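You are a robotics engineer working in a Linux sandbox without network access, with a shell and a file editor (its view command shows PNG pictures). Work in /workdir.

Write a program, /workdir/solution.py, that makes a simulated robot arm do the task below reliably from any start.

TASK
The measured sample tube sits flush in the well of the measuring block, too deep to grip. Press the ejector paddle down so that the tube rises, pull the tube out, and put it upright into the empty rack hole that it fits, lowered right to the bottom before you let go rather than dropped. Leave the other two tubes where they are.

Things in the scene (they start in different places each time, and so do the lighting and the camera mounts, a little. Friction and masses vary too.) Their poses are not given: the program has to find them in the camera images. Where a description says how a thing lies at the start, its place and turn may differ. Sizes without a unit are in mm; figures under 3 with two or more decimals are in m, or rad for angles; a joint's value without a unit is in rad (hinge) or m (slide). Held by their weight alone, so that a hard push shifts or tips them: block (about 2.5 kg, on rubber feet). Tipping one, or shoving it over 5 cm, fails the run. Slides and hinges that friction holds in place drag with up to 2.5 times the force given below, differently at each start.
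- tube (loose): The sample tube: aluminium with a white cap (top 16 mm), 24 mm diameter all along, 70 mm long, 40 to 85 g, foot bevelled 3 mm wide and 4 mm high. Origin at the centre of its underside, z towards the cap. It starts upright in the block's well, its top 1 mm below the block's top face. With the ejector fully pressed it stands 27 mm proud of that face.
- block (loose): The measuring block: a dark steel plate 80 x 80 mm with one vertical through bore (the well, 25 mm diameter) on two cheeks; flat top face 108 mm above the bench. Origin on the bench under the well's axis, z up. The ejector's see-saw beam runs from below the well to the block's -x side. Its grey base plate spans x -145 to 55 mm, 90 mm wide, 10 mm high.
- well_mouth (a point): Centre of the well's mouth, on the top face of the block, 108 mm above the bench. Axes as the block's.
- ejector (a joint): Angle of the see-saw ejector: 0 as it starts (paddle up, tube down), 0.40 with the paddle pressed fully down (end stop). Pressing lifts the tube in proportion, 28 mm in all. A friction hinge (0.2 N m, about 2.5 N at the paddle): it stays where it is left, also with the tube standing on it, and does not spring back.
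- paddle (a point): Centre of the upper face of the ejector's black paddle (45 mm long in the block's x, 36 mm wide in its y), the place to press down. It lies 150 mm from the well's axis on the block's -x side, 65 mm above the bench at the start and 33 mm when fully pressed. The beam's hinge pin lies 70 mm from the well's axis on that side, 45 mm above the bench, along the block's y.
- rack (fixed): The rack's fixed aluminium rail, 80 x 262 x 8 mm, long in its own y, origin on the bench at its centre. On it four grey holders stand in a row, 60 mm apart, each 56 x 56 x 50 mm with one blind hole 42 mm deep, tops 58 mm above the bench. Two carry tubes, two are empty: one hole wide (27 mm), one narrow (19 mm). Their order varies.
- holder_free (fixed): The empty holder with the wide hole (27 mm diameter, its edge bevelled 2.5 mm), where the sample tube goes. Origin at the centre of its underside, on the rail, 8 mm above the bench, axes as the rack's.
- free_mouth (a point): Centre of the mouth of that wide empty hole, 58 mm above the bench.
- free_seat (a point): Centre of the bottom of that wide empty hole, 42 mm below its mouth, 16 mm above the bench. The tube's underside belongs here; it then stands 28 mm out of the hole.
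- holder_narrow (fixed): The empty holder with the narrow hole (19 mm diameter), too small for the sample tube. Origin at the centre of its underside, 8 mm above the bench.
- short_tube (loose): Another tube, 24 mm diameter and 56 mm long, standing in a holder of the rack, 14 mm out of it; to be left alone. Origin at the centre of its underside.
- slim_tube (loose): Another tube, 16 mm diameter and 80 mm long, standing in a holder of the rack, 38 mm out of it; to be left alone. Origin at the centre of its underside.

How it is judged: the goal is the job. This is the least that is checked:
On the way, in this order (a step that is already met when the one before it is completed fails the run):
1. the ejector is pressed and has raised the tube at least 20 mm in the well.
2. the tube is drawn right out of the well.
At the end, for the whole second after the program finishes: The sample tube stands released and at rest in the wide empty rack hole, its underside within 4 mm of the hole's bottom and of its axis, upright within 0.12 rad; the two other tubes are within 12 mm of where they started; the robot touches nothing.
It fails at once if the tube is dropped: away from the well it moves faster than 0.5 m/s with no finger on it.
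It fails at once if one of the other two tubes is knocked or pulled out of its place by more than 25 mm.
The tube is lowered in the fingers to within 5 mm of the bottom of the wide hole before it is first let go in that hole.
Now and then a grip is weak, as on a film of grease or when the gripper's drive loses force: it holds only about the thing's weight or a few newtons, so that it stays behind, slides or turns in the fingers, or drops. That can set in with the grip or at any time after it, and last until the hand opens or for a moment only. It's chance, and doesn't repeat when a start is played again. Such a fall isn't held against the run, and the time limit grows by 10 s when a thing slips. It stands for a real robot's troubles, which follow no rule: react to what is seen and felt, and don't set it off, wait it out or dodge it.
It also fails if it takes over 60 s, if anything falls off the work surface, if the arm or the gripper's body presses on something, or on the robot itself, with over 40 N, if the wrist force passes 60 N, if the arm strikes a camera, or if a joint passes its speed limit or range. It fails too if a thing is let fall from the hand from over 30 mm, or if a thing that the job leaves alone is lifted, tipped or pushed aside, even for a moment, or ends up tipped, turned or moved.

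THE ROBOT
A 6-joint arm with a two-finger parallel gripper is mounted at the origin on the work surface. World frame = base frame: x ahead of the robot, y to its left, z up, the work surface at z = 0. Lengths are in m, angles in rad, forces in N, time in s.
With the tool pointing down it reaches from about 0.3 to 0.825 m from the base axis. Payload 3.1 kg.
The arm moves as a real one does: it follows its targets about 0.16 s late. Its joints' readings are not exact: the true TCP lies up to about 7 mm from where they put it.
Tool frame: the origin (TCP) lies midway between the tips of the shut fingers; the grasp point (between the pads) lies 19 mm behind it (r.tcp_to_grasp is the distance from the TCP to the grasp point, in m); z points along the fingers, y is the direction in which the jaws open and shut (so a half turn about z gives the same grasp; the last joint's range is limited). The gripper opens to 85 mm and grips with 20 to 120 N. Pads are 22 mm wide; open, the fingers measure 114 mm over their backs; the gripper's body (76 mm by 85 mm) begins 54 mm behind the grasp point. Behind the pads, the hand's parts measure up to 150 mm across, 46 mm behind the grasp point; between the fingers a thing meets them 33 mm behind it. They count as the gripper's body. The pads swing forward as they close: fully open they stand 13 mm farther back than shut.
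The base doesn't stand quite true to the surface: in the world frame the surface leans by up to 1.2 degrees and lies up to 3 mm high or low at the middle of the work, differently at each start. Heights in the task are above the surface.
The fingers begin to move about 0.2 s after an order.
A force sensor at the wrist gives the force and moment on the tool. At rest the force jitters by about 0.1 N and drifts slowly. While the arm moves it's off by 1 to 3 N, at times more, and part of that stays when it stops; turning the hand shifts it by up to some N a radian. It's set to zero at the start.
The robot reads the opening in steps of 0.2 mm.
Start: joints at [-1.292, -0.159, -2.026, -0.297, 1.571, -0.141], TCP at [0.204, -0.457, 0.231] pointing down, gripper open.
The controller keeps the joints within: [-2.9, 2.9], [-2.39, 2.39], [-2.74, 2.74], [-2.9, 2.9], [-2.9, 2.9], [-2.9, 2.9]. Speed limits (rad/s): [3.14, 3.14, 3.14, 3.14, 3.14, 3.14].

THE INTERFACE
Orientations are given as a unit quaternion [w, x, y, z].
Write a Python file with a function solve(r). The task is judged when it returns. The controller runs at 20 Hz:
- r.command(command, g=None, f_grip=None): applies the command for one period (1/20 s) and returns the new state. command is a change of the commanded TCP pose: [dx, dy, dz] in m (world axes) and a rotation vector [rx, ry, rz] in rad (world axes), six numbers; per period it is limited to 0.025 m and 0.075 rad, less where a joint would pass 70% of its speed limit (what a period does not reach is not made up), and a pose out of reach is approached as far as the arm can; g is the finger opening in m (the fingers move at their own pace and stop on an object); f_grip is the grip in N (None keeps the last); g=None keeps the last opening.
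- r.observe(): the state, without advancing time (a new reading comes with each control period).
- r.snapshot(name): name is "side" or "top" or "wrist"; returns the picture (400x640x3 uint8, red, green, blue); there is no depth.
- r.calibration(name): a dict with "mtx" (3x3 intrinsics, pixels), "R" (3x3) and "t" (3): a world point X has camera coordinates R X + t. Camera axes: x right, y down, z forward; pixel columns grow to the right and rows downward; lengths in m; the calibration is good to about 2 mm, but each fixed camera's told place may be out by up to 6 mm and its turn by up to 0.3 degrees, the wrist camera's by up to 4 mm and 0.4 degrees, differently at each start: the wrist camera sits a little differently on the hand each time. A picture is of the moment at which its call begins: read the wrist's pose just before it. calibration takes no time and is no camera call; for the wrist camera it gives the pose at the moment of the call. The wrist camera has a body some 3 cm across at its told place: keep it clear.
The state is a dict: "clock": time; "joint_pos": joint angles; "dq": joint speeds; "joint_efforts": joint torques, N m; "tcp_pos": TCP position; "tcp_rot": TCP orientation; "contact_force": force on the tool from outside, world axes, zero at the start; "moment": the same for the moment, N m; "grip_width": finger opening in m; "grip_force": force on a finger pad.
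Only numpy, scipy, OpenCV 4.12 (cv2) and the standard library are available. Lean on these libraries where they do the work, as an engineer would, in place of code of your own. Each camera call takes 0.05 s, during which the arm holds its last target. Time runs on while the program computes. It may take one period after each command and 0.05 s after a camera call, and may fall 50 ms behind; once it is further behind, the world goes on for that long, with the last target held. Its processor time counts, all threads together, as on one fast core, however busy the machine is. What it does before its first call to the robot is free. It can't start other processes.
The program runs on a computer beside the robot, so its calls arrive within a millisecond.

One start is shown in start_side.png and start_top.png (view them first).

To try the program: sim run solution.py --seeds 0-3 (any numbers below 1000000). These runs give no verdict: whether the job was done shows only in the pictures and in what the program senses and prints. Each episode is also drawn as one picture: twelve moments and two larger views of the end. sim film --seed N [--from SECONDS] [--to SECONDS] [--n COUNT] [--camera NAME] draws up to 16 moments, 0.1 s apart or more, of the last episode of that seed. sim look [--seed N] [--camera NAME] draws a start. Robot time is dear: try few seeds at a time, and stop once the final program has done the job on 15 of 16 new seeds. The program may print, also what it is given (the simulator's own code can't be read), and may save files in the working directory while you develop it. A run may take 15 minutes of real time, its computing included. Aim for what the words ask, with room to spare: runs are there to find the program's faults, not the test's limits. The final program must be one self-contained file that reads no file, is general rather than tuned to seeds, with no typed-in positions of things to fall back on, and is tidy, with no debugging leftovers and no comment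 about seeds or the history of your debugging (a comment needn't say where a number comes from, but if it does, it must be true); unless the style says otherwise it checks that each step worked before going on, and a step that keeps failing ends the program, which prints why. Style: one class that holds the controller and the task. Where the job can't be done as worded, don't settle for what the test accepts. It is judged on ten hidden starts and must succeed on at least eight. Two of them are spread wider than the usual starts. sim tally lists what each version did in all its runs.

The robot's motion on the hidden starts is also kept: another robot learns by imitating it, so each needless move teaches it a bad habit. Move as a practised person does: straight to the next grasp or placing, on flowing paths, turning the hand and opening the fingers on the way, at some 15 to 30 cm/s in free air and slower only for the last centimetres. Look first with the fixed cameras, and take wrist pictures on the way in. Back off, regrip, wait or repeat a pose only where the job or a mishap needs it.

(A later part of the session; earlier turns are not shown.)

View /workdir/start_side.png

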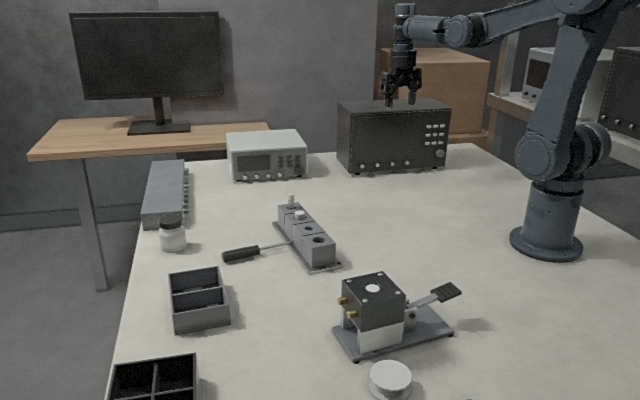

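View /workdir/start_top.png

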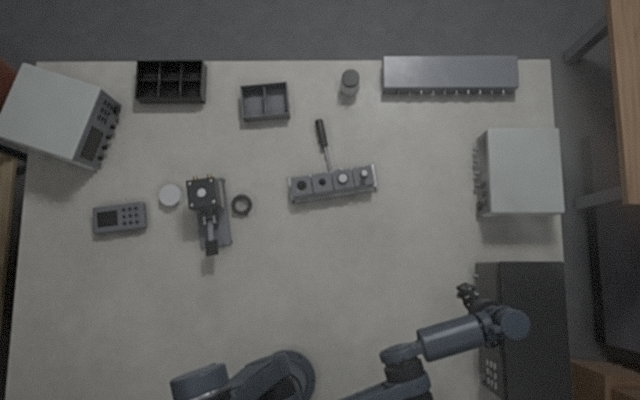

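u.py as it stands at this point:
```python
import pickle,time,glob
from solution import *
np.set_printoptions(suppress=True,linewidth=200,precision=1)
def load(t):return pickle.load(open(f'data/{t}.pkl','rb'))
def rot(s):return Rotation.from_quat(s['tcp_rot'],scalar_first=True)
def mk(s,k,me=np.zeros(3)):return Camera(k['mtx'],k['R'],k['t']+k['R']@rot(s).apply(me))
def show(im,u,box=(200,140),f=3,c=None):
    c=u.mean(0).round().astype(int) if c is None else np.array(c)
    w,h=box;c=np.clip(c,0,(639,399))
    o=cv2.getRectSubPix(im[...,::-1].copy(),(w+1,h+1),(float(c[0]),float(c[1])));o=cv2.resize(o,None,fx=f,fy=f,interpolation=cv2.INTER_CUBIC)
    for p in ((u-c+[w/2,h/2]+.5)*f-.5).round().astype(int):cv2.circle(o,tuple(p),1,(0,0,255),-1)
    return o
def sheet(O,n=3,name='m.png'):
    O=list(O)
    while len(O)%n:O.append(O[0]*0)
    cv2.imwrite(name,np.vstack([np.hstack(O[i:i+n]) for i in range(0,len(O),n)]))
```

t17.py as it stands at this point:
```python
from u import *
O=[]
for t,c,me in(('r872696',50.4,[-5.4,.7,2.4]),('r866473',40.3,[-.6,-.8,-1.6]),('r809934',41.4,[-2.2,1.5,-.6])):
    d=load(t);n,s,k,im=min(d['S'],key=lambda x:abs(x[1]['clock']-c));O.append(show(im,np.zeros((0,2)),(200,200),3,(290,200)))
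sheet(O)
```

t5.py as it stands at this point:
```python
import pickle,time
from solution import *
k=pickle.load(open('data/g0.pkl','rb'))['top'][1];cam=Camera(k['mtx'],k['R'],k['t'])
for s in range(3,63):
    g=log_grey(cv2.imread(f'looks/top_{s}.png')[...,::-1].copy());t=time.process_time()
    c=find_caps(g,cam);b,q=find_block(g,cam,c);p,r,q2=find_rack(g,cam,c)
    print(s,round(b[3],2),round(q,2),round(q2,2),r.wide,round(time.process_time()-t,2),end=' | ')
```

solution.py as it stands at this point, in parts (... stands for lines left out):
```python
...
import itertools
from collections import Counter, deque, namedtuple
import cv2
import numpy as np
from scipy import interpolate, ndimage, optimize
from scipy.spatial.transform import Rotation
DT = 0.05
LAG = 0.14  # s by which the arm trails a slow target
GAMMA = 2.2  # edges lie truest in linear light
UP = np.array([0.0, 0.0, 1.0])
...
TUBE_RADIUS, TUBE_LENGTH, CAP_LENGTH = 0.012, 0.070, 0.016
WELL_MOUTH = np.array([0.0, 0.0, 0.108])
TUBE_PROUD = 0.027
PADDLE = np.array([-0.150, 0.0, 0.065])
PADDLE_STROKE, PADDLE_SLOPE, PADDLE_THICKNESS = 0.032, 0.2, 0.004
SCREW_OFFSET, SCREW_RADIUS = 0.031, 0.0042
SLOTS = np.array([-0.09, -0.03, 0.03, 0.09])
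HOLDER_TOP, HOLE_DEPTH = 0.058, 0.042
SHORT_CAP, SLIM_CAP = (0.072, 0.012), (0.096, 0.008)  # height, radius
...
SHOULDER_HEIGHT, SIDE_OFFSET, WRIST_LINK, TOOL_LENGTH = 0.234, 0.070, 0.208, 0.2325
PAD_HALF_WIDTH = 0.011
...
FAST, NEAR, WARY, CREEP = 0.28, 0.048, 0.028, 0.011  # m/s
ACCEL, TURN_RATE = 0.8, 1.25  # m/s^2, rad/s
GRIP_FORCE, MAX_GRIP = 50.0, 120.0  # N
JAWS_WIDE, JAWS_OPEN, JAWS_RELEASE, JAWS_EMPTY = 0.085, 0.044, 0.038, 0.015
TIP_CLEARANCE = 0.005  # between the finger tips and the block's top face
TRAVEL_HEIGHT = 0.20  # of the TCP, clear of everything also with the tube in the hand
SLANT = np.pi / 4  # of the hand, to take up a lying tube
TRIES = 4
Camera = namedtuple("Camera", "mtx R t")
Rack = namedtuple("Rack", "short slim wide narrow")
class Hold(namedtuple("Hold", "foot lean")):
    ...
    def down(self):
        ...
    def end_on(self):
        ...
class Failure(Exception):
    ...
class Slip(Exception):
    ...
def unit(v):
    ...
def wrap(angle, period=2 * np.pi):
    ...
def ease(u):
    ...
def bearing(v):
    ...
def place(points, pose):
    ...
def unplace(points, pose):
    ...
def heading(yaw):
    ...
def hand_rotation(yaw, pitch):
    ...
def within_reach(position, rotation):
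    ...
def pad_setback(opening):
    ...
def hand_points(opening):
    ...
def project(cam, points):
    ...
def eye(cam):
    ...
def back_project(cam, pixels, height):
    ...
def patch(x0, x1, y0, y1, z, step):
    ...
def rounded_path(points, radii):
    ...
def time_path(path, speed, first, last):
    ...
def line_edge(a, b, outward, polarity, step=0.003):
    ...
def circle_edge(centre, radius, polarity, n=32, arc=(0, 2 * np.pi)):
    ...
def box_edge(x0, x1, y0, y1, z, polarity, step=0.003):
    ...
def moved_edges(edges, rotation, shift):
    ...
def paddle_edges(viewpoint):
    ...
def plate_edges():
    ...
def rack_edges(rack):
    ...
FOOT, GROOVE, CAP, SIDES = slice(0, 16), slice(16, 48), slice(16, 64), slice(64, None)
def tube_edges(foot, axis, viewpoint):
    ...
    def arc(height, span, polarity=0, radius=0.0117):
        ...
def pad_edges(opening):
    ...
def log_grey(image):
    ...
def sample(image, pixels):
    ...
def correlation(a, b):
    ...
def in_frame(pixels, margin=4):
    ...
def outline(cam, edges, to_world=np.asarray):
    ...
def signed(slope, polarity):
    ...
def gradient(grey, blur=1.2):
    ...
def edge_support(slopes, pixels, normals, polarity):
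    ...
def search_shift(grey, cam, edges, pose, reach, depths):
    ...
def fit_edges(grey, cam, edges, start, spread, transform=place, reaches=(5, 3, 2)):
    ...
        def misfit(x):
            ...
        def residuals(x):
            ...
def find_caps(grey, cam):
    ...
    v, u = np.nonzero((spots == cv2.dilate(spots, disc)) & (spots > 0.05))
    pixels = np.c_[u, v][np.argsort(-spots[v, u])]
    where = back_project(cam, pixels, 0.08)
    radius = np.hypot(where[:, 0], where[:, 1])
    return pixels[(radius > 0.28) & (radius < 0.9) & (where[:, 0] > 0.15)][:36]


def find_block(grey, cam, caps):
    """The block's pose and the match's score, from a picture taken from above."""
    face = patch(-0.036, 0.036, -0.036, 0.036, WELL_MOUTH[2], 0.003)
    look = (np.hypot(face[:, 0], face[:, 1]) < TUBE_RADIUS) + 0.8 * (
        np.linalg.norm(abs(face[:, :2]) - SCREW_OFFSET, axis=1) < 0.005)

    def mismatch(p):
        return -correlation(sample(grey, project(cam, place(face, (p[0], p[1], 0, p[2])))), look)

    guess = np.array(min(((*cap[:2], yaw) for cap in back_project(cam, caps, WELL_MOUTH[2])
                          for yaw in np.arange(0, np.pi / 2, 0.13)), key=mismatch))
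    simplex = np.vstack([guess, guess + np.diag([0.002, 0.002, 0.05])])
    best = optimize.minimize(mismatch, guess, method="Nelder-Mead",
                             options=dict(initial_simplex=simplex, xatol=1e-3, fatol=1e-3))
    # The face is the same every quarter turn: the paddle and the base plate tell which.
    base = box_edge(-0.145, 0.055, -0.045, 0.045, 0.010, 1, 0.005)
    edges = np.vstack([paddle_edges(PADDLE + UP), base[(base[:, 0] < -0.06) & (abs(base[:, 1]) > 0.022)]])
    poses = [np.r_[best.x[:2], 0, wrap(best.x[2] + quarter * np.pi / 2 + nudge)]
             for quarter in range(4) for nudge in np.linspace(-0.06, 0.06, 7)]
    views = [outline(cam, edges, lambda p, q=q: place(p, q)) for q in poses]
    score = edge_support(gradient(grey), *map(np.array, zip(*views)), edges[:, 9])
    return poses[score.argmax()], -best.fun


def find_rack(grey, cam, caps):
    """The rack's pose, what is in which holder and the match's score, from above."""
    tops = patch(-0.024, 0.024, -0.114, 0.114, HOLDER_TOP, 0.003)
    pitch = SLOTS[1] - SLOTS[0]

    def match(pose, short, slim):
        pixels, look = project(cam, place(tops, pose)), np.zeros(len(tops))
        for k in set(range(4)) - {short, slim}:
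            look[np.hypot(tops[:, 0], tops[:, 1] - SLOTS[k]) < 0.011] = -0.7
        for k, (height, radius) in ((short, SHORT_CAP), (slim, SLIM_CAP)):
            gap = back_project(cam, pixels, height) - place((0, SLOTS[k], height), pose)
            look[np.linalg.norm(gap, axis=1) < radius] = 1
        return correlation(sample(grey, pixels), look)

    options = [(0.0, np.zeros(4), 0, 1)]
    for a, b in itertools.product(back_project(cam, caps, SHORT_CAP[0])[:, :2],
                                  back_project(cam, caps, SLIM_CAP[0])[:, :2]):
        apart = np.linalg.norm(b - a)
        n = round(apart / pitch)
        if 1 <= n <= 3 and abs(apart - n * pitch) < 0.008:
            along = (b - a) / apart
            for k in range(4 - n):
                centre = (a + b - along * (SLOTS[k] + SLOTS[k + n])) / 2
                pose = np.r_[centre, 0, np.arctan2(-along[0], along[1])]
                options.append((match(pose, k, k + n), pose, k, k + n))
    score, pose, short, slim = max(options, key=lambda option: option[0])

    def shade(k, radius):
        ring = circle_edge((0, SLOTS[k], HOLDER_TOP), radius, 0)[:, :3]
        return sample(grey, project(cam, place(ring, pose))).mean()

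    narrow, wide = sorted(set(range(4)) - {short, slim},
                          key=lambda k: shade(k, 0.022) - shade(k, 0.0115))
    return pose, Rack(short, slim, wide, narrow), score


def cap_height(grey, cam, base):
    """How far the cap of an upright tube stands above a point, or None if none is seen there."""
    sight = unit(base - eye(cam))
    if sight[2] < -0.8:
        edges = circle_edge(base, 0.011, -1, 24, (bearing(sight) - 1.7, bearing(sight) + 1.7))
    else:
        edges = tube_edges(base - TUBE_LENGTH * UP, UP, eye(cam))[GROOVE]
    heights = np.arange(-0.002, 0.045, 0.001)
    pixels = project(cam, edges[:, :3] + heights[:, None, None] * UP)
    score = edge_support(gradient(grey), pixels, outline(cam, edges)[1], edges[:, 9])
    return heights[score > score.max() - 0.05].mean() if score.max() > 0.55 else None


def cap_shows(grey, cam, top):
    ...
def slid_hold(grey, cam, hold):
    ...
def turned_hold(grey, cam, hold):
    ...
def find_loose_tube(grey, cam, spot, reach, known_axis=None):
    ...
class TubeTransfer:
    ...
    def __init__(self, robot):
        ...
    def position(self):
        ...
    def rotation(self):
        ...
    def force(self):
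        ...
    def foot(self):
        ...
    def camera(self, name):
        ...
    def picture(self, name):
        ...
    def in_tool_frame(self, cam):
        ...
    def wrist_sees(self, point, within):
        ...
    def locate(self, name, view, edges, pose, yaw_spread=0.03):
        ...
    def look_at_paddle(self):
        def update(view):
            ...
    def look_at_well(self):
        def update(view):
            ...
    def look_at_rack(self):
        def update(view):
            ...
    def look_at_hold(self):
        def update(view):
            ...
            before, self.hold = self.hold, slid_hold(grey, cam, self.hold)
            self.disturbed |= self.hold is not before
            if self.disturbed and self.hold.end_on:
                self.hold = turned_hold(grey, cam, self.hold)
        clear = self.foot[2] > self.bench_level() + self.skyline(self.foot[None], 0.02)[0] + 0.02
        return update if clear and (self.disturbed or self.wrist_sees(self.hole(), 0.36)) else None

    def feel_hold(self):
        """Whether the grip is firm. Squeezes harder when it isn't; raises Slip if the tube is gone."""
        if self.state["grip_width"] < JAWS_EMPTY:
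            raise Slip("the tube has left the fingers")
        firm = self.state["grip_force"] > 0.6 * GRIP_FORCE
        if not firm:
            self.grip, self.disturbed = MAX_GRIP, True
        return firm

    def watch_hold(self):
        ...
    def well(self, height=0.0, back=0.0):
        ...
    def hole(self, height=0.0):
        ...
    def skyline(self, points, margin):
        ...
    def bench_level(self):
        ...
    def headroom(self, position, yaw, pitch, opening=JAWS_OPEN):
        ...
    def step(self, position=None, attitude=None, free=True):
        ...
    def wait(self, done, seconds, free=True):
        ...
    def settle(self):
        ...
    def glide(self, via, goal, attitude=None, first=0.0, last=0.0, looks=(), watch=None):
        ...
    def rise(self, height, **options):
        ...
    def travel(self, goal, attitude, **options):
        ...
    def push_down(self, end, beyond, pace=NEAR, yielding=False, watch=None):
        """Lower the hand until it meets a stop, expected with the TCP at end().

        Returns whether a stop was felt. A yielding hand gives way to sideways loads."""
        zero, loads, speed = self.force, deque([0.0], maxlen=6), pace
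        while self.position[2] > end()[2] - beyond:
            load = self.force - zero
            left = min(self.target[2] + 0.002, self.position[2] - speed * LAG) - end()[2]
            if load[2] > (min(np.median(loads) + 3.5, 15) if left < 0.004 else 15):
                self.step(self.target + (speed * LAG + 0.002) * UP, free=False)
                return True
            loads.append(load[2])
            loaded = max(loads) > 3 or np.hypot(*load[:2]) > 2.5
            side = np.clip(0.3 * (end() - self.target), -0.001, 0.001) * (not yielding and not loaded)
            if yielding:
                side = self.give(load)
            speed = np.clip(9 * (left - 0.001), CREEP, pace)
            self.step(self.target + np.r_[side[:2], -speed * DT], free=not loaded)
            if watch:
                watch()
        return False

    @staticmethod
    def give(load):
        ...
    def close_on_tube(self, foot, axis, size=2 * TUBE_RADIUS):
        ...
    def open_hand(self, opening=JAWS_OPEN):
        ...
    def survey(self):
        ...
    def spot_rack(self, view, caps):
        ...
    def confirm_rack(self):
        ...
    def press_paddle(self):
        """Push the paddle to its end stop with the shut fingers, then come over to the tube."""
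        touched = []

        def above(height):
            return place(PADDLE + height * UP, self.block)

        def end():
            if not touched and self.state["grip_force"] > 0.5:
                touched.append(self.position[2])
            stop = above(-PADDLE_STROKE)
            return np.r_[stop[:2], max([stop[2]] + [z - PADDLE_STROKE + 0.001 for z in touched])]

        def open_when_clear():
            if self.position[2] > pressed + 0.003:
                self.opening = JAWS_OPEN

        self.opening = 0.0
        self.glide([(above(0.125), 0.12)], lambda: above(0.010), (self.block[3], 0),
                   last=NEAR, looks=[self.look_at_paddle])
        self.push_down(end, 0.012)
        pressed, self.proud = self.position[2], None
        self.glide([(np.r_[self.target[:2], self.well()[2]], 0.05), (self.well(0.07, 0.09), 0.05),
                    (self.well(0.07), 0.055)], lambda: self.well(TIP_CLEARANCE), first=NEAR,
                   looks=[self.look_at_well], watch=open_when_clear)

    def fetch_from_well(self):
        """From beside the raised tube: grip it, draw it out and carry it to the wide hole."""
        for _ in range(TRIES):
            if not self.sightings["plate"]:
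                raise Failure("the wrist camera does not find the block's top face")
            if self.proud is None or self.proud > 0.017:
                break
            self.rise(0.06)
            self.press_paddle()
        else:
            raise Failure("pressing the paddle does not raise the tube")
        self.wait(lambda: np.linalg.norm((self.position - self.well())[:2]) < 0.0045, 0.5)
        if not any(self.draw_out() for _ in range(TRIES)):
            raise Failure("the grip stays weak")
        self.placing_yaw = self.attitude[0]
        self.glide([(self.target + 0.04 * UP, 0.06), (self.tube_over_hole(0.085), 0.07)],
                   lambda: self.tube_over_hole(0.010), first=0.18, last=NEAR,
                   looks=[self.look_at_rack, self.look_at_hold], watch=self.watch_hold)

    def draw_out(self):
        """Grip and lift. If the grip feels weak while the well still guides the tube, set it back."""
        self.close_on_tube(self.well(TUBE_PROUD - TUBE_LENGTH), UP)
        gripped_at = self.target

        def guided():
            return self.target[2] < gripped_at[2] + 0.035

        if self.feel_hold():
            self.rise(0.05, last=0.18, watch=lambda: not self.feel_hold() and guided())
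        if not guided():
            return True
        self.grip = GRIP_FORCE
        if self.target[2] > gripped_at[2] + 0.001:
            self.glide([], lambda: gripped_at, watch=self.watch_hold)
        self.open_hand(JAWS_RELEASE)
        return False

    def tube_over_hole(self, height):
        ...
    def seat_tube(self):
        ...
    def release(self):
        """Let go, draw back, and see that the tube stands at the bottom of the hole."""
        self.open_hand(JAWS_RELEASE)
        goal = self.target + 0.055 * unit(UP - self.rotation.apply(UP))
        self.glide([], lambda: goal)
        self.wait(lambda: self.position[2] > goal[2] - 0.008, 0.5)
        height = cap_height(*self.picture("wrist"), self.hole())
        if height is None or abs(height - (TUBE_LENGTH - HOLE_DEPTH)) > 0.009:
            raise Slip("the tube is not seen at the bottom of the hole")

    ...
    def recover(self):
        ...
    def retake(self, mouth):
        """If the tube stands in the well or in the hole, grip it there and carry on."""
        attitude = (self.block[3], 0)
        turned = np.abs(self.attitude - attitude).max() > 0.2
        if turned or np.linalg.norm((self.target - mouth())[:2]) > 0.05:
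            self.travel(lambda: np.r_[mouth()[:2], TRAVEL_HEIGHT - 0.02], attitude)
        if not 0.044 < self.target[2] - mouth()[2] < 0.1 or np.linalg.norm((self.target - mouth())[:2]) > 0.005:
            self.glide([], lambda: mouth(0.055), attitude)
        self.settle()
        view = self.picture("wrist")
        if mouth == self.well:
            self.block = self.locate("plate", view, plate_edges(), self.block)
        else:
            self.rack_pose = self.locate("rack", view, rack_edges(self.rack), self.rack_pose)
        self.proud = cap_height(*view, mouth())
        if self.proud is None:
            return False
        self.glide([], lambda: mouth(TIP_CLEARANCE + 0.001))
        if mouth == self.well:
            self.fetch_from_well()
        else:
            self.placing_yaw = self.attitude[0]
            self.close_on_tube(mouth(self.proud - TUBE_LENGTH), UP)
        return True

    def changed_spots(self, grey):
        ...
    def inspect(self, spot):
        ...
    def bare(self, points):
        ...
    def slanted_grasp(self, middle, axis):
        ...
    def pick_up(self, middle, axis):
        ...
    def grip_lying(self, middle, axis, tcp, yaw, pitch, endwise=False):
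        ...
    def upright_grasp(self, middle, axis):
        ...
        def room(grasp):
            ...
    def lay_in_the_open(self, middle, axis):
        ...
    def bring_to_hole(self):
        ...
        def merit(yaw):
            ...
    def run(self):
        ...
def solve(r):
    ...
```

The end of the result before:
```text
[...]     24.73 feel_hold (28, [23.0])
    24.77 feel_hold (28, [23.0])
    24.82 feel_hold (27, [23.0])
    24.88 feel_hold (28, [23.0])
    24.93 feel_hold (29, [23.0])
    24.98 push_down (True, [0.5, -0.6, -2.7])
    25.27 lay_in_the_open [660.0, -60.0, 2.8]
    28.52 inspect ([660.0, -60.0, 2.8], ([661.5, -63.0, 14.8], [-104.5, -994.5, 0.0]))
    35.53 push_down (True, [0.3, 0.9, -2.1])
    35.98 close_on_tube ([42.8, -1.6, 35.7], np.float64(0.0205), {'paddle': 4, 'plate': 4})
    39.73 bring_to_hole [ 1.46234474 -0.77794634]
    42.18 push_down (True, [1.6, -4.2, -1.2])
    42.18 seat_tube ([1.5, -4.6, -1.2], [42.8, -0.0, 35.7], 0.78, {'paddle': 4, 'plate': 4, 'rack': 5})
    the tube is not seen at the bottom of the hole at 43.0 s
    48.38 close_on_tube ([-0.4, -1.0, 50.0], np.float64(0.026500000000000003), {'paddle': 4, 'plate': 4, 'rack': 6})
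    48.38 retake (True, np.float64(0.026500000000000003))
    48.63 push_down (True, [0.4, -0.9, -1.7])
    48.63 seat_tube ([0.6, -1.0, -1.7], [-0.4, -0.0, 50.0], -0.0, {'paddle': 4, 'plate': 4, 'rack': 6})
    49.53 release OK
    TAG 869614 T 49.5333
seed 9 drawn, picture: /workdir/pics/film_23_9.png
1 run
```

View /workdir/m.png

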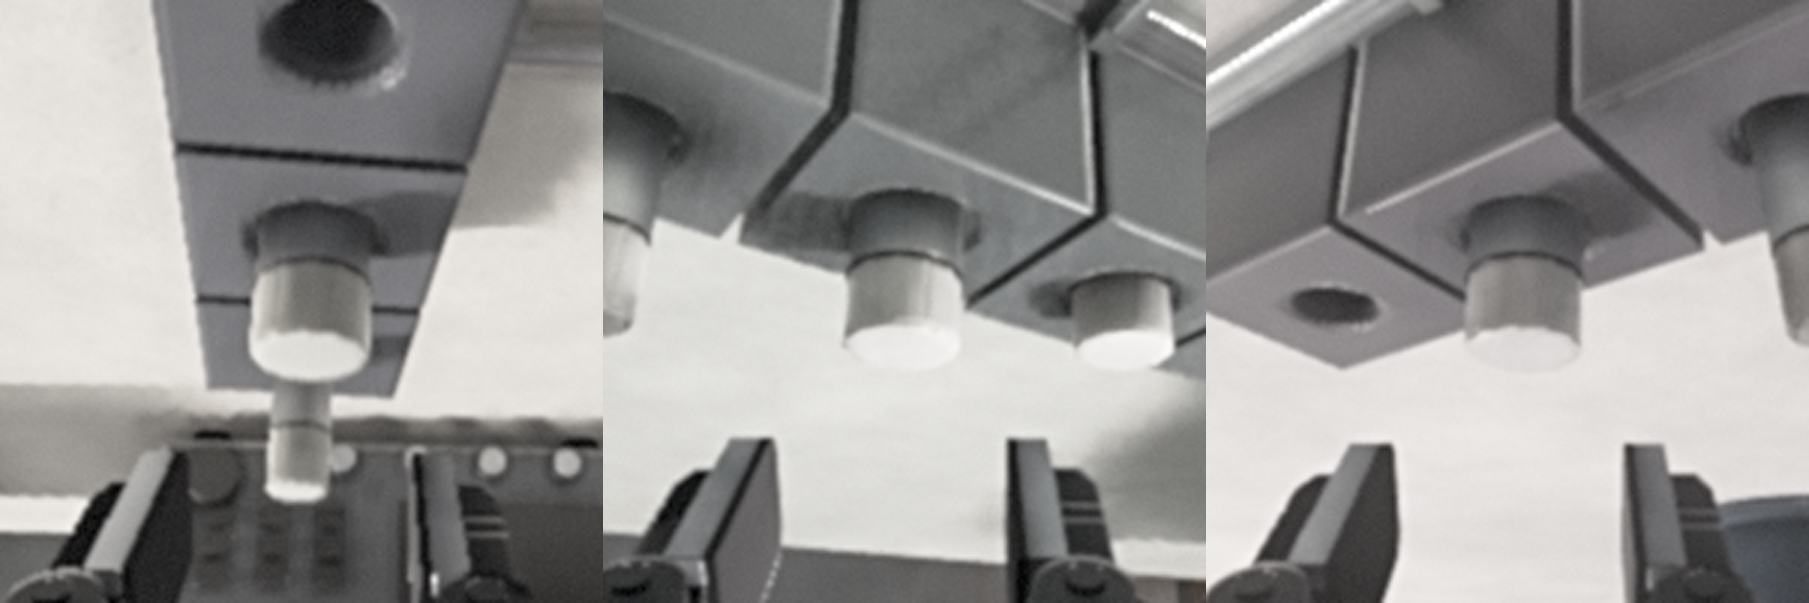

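```bash
cd /workdir; python - <<'E'
s=open('solution.py').read()
def rep(a,b):
    global s
    assert s.count(a)>=1,a
    s=s.replace(a,b)
def between(a,b,new):
    global s
    i=s.index(a);j=s.index(b,i);s=s[:i]+new+s[j:]
rep('''        edges = tube_edges(base - TUBE_LENGTH * UP, UP, eye(cam))[GROOVE]
''','''        # From the side, the cap is lighter than the groove and its top lighter than its wall.
        facing = (bearing(-sight) - 1.1, bearing(-sight) + 1.1)
        edges = np.vstack([circle_edge(base - drop * UP, radius, 1, 16, facing)
                           for drop, radius in ((0, 0.0113), (CAP_LENGTH, 0.0117))])
        edges[:, 6:9] = UP
''')
between("        self.grip = GRIP_FORCE\n        if self.target[2] > gripped_at","        return False\n\n    def tube_over",'''        self.opening = JAWS_RELEASE
        while self.target[2] > gripped_at[2] + 1e-4:
            self.step(gripped_at, free=False)
        self.open_hand(JAWS_RELEASE)
        self.settle()
''')
rep("self.proud > 0.017","self.proud > 0.021")
rep("guides the tube, set it back.","guides the tube, go back.")
open('solution.py','w').write(s)
E
cat > t17.py <<'E'
from u import *
for t,c,me in(('r872696',50.4,[-5.4,.7,2.4]),('r866473',40.3,[-.6,-.8,-1.6]),('r809934',41.4,[-2.2,1.5,-.6]),('r869614',43,[-2.1,1.1,.1]),('r893340',49,[-2.2,.7,-1.8]),('r891400',36.3,[-3.1,-1.8,.3]),('r836939',28.6,[-2.2,-1.6,.1])):
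    d=load(t);T=d['S'][1];k=T[2];cam=Camera(k['mtx'],k['R'],k['t']);g=log_grey(T[3]);p,rk,_=find_rack(g,cam,find_caps(g,cam));me=np.array(me)/1e3
    W=[x for x in d['S'] if x[1]['clock']<c+.3][-3:];n,s,k,im=W[0];E=rack_edges(rk)
    q=search_shift(log_grey(im),mk(s,k,me),E,p,.022,(-.012,-.004,.004,.012));q,sh=fit_edges(log_grey(im),mk(s,k,me),E,q,(.01,.01,.004,.03))
    print(t,round(sh,2),[cap_height(log_grey(im),mk(s,k,me),place((0,SLOTS[rk.wide],.058),q)) for n,s,k,im in W])
E
python t17.py; for s in $(seq 63 162); do p=$(sim look --seed $s --camera top | cut -d' ' -f2); mv $p looks/top_$s.png; done
cat > t5.py <<'E'
from u import *
k=load('g0')['top'][1];cam=Camera(k['mtx'],k['R'],k['t']);A=[];O=[]
for s in range(3,163):
    im=cv2.imread(f'looks/top_{s}.png')[...,::-1].copy();g=log_grey(im)
    c=find_caps(g,cam);b,q=find_block(g,cam,c);p,r,q2=find_rack(g,cam,c)
    rk=[np.linalg.norm(c-project(cam,x),axis=1).argmin() for x in(place(WELL_MOUTH,b),place((0,SLOTS[r.short],.072),p),place((0,SLOTS[r.slim],.096),p))]
    sh=lambda k,rad:sample(g,project(cam,place(circle_edge((0,SLOTS[k],.058),rad,0)[:,:3],p))).mean()
    A.append([b[0],b[1],b[3],q,p[0],p[1],wrap(p[3],np.pi),q2,max(rk),(sh(r.wide,.022)-sh(r.wide,.0115))-(sh(r.narrow,.022)-sh(r.narrow,.0115))])
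    if q2<.6 or q<.75 or abs(b[3])>.5:print(s,np.round(A[-1],2).tolist())
np.set_printoptions(precision=2);print(np.min(A,0),np.max(A,0),sep='\n')
E
python t5.py
```

```text
r872696 0.68 [np.float64(0.0385), np.float64(0.0345), np.float64(0.027000000000000003)]
r866473 0.82 [np.float64(0.0385), np.float64(0.034999999999999996), np.float64(0.0295)]
r809934 0.75 [None, np.float64(0.0375), np.float64(0.027999999999999997)]
r869614 0.76 [None, np.float64(0.032), np.float64(0.002)]
r893340 0.65 [np.float64(0.0375), np.float64(0.035), np.float64(0.028999999999999998)]
r891400 0.61 [np.float64(0.0395), np.float64(0.0355), np.float64(0.0345)]
r836939 0.7 [np.float64(0.024000000000000004), np.float64(0.032), np.float64(0.0015)]
74 [0.62, 0.31, 0.27, 0.62, 0.54, -0.2, 0.29, 0.71, 17.0, 0.44]
145 [0.66, 0.0, -0.06, 0.84, 0.45, -0.31, 0.18, 0.57, 6.0, 0.15]
[ 0.5   0.   -0.37  0.62  0.38 -0.4  -0.33  0.57  2.    0.12]
[ 0.74  0.34  0.36  0.91  0.66 -0.11  0.3   0.86 26.    0.66]
```

```bash
cd /workdir; python - <<'E'
s=open('solution.py').read()
def rep(a,b):
    global s
    assert s.count(a)>=1,a
    s=s.replace(a,b)
def between(a,b,new):
    global s
    i=s.index(a);j=s.index(b,i);s=s[:i]+new+s[j:]
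between("    sight = unit(base - eye(cam))\n    if sight[2]","    heights = np.arange",'''    away = bearing(base - eye(cam))
    edges = circle_edge(base, 0.011, -1, 24, (away - 1.7, away + 1.7))
''')
between("        self.wait(lambda: self.position[2] > goal[2] - 0.008","            raise Slip(\"the tube is not seen at the bottom",'''        if abs(self.attitude[1]) > 0.1:
            self.glide([], lambda: self.hole(0.065), (self.attitude[0], 0))
        self.wait(lambda: np.linalg.norm(self.position - self.target) < 0.008, 0.5)
        if not self.sees_tube_in(self.hole) or abs(self.proud - (TUBE_LENGTH - HOLE_DEPTH)) > 0.009:
''')
between('''        view = self.picture("wrist")
        if mouth == self.well:''',"        self.glide([], lambda: mouth(TIP_CLEARANCE + 0.001))",'''        if not self.sees_tube_in(mouth):
            return False
''')
rep("    def feel_hold",'''    def sees_tube_in(self, mouth):
        """From above the well or the hole: whether the tube stands in it. Notes how far it is out."""
        view = self.picture("wrist")
        if mouth == self.well:
            self.block = self.locate("plate", view, plate_edges(), self.block)
        else:
            self.rack_pose = self.locate("rack", view, rack_edges(self.rack), self.rack_pose)
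        self.proud = cap_height(*view, mouth())
        return self.proud is not None

    def feel_hold''')
rep("[:36]","[:48]")
open('solution.py','w').write(s)
E
cat > t18.py <<'E'
from u import *
k=load('g0')['top'][1];cam=Camera(k['mtx'],k['R'],k['t']);O=[]
for s in(74,145,44):
    im=cv2.imread(f'looks/top_{s}.png')[...,::-1].copy();g=log_grey(im);c=find_caps(g,cam);b,q=find_block(g,cam,c);p,r,q2=find_rack(g,cam,c)
    O.append(show(im,project(cam,np.vstack([place([WELL_MOUTH,PADDLE],b),place((0,SLOTS[r.wide],.058),p)])),(340,130),4,(300,200)))
sheet(O,1)
E
python t18.py
```

View /workdir/m.png

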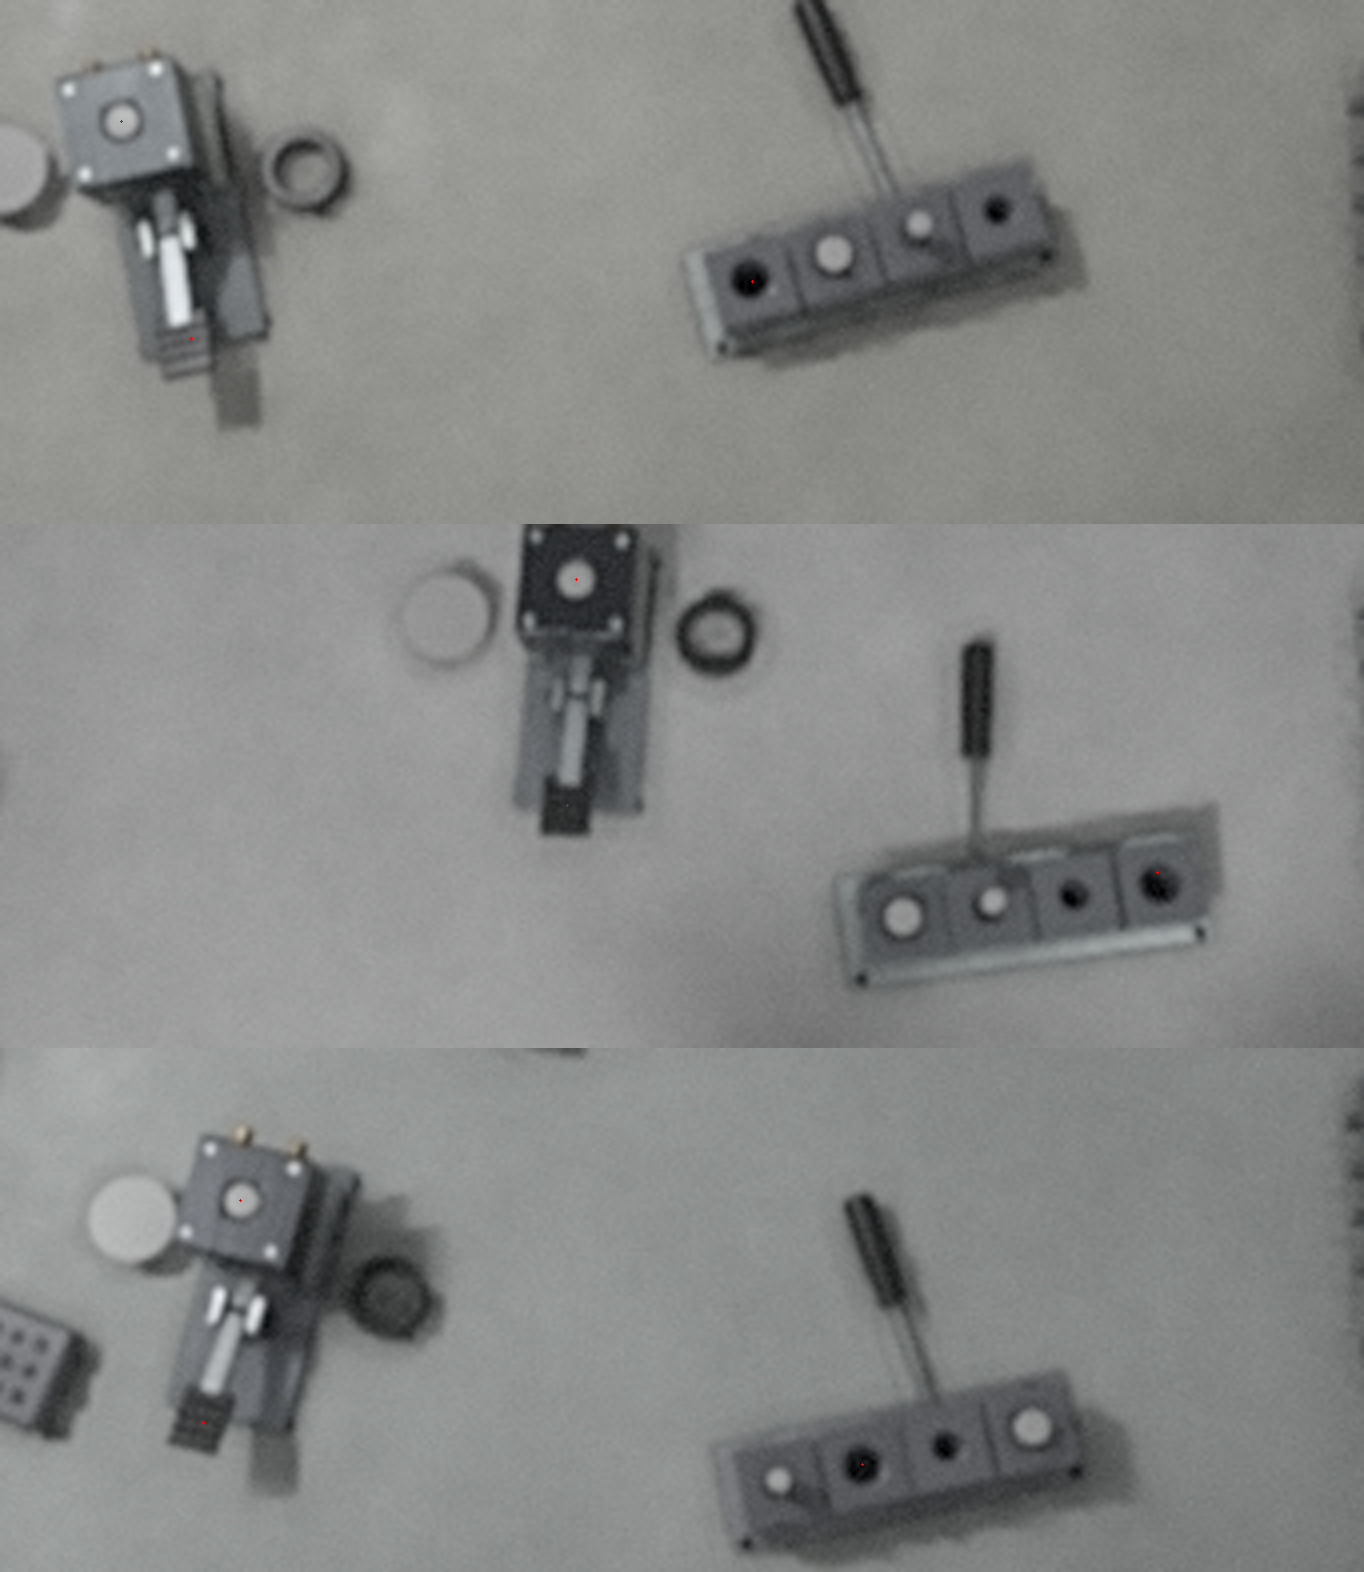

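```bash
cd /workdir; python - <<'E'
s=open('solution.py').read()
def rep(a,b):
    global s
    assert s.count(a)>=1,a
    s=s.replace(a,b)
def between(a,b,new):
    global s
    i=s.index(a);j=s.index(b,i);s=s[:i]+new+s[j:]
between("def find_block","    # The face is the same",'''def refine_on_bench(score, pose):
    """The nearby pose on the bench with the best score(pose), and that score."""
    start = pose[[0, 1, 3]]
    simplex = np.vstack([start, start + np.diag([0.002, 0.002, 0.03])])
    best = optimize.minimize(lambda p: -score(np.insert(p, 2, 0)), start, method="Nelder-Mead",
                             options=dict(initial_simplex=simplex, xatol=2e-3, fatol=2e-3))
    return np.insert(best.x, 2, 0), -best.fun


def find_block(grey, cam, caps):
    """The block's pose and the match's score, from a picture taken from above."""
    # Five bright spots, the cap and the screws, each matched by itself so that glare doesn't matter.
    spot = patch(-1, 1, -1, 1, 0, 0.25)
    look = ndimage.gaussian_filter((np.linalg.norm(spot, axis=1) < 0.65).reshape(9, 9) * 1.0, 1).ravel()
    screws = [0.007 * spot + (x, y, 0) for x, y in itertools.product((-SCREW_OFFSET, SCREW_OFFSET), repeat=2)]
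    face = np.array([0.018 * spot] + screws) + WELL_MOUTH

    def match(pose):
        return correlation(sample(grey, project(cam, place(face, pose))), look).mean()

    guesses = [max((np.r_[cap[:2], 0, yaw] for yaw in np.arange(0, np.pi / 2, 0.13)), key=match)
               for cap in back_project(cam, caps, WELL_MOUTH[2])]
    pose, quality = max((refine_on_bench(match, guess) for guess in sorted(guesses, key=match)[-3:]),
                        key=lambda found: found[1])
''')
rep('''    poses = [np.r_[best.x[:2], 0, wrap(best.x[2] + quarter * np.pi / 2 + nudge)]
             for quarter in range(4) for nudge in np.linspace(-0.06, 0.06, 7)]''','''    poses = [np.r_[pose[:3], wrap(pose[3] + quarter * np.pi / 2 + nudge)]
             for quarter in range(4) for nudge in (-0.02, 0, 0.02)]''')
rep("return poses[score.argmax()], -best.fun","return poses[score.argmax()], quality")
between("    def match(pose, short, slim):","    options = [(0.0",'''    def appearance(pose, short, slim):
        pixels, look = project(cam, place(tops, pose)), np.zeros(len(tops))
        for k in set(range(4)) - {short, slim}:
            look[np.hypot(tops[:, 0], tops[:, 1] - SLOTS[k]) < 0.011] = -0.7
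        for k, (height, radius) in ((short, SHORT_CAP), (slim, SLIM_CAP)):
            gap = back_project(cam, pixels, height) - place((0, SLOTS[k], height), pose)
            look[np.linalg.norm(gap, axis=1) < radius] = 1
        return look

    def match(pose, look):
        return correlation(sample(grey, project(cam, place(tops, pose))), look)

''')
rep("match(pose, k, k + n), pose","match(pose, appearance(pose, k, k + n)), pose")
rep("    score, pose, short, slim = max(options, key=lambda option: option[0])\n","    _, pose, short, slim = max(options, key=lambda option: option[0])\n    look = appearance(pose, short, slim)\n    pose, score = refine_on_bench(lambda p: match(p, look), pose)\n")
rep("        self.push_down(end, 0.012)\n","""        if self.push_down(end, 0.012) and touched and touched[0] - self.position[2] > 0.026:
            self.block[2] = self.position[2] - (PADDLE[2] - PADDLE_STROKE)
""")
rep('''            if not self.sightings["plate"]:
                raise Failure("the wrist camera does not find the block's top face")
''','''            if not (self.sightings["plate"] or self.sightings["paddle"]):
                raise Slip("the wrist camera does not find the block")
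''')
open('solution.py','w').write(s)
E
sed -i 's/q2<.6 or q<.75/q2<.66 or q<.7/; s/^np.set_printoptions(precision=2)/t=time.process_time();c=find_caps(g,cam);find_block(g,cam,c);find_rack(g,cam,c);print(time.process_time()-t,find_block(g,cam,np.delete(c,rk[0],0))[1]);np.set_printoptions(precision=2)/' t5.py; python t5.py
```

```text
4 [0.55, 0.26, -0.03, 0.68, 0.59, -0.26, -0.08, 0.77, 8.0, 0.27]
11 [0.67, 0.15, -0.33, 0.68, 0.55, -0.28, -0.07, 0.75, 6.0, 0.41]
16 [0.61, 0.21, -0.09, 0.65, 0.46, -0.39, -0.18, 0.71, 10.0, 0.65]
25 [0.65, 0.07, 0.35, 0.65, 0.53, -0.34, -0.04, 0.74, 20.0, 0.31]
55 [0.66, 0.18, -0.23, 0.64, 0.52, -0.39, -0.12, 0.73, 5.0, 0.33]
58 [0.5, 0.22, 0.01, 0.65, 0.47, -0.27, 0.07, 0.85, 3.0, 0.24]
73 [0.67, 0.2, 0.31, 0.69, 0.6, -0.25, -0.27, 0.71, 23.0, 0.52]
75 [0.61, 0.09, -0.26, 0.7, 0.59, -0.32, 0.24, 0.74, 23.0, 0.42]
102 [0.62, 0.16, -0.24, 0.67, 0.39, -0.27, 0.11, 0.72, 9.0, 0.41]
133 [0.66, 0.03, -0.32, 0.51, 0.45, -0.28, -0.15, 0.8, 2.0, 0.29]
156 [0.68, 0.03, -0.2, 0.69, 0.51, -0.21, 0.0, 0.73, 19.0, 0.51]
159 [0.61, 0.16, -0.2, 0.65, 0.44, -0.22, 0.11, 0.73, 19.0, 0.45]
161 [0.62, 0.21, 0.28, 0.67, 0.59, -0.19, 0.21, 0.73, 11.0, 0.53]
0.14266317999999956 0.4101951965208306
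[ 0.5   0.   -0.36  0.51  0.38 -0.4  -0.33  0.68  2.    0.11]
[ 0.74  0.34  0.35  0.95  0.66 -0.11  0.3   0.86 26.    0.65]
```

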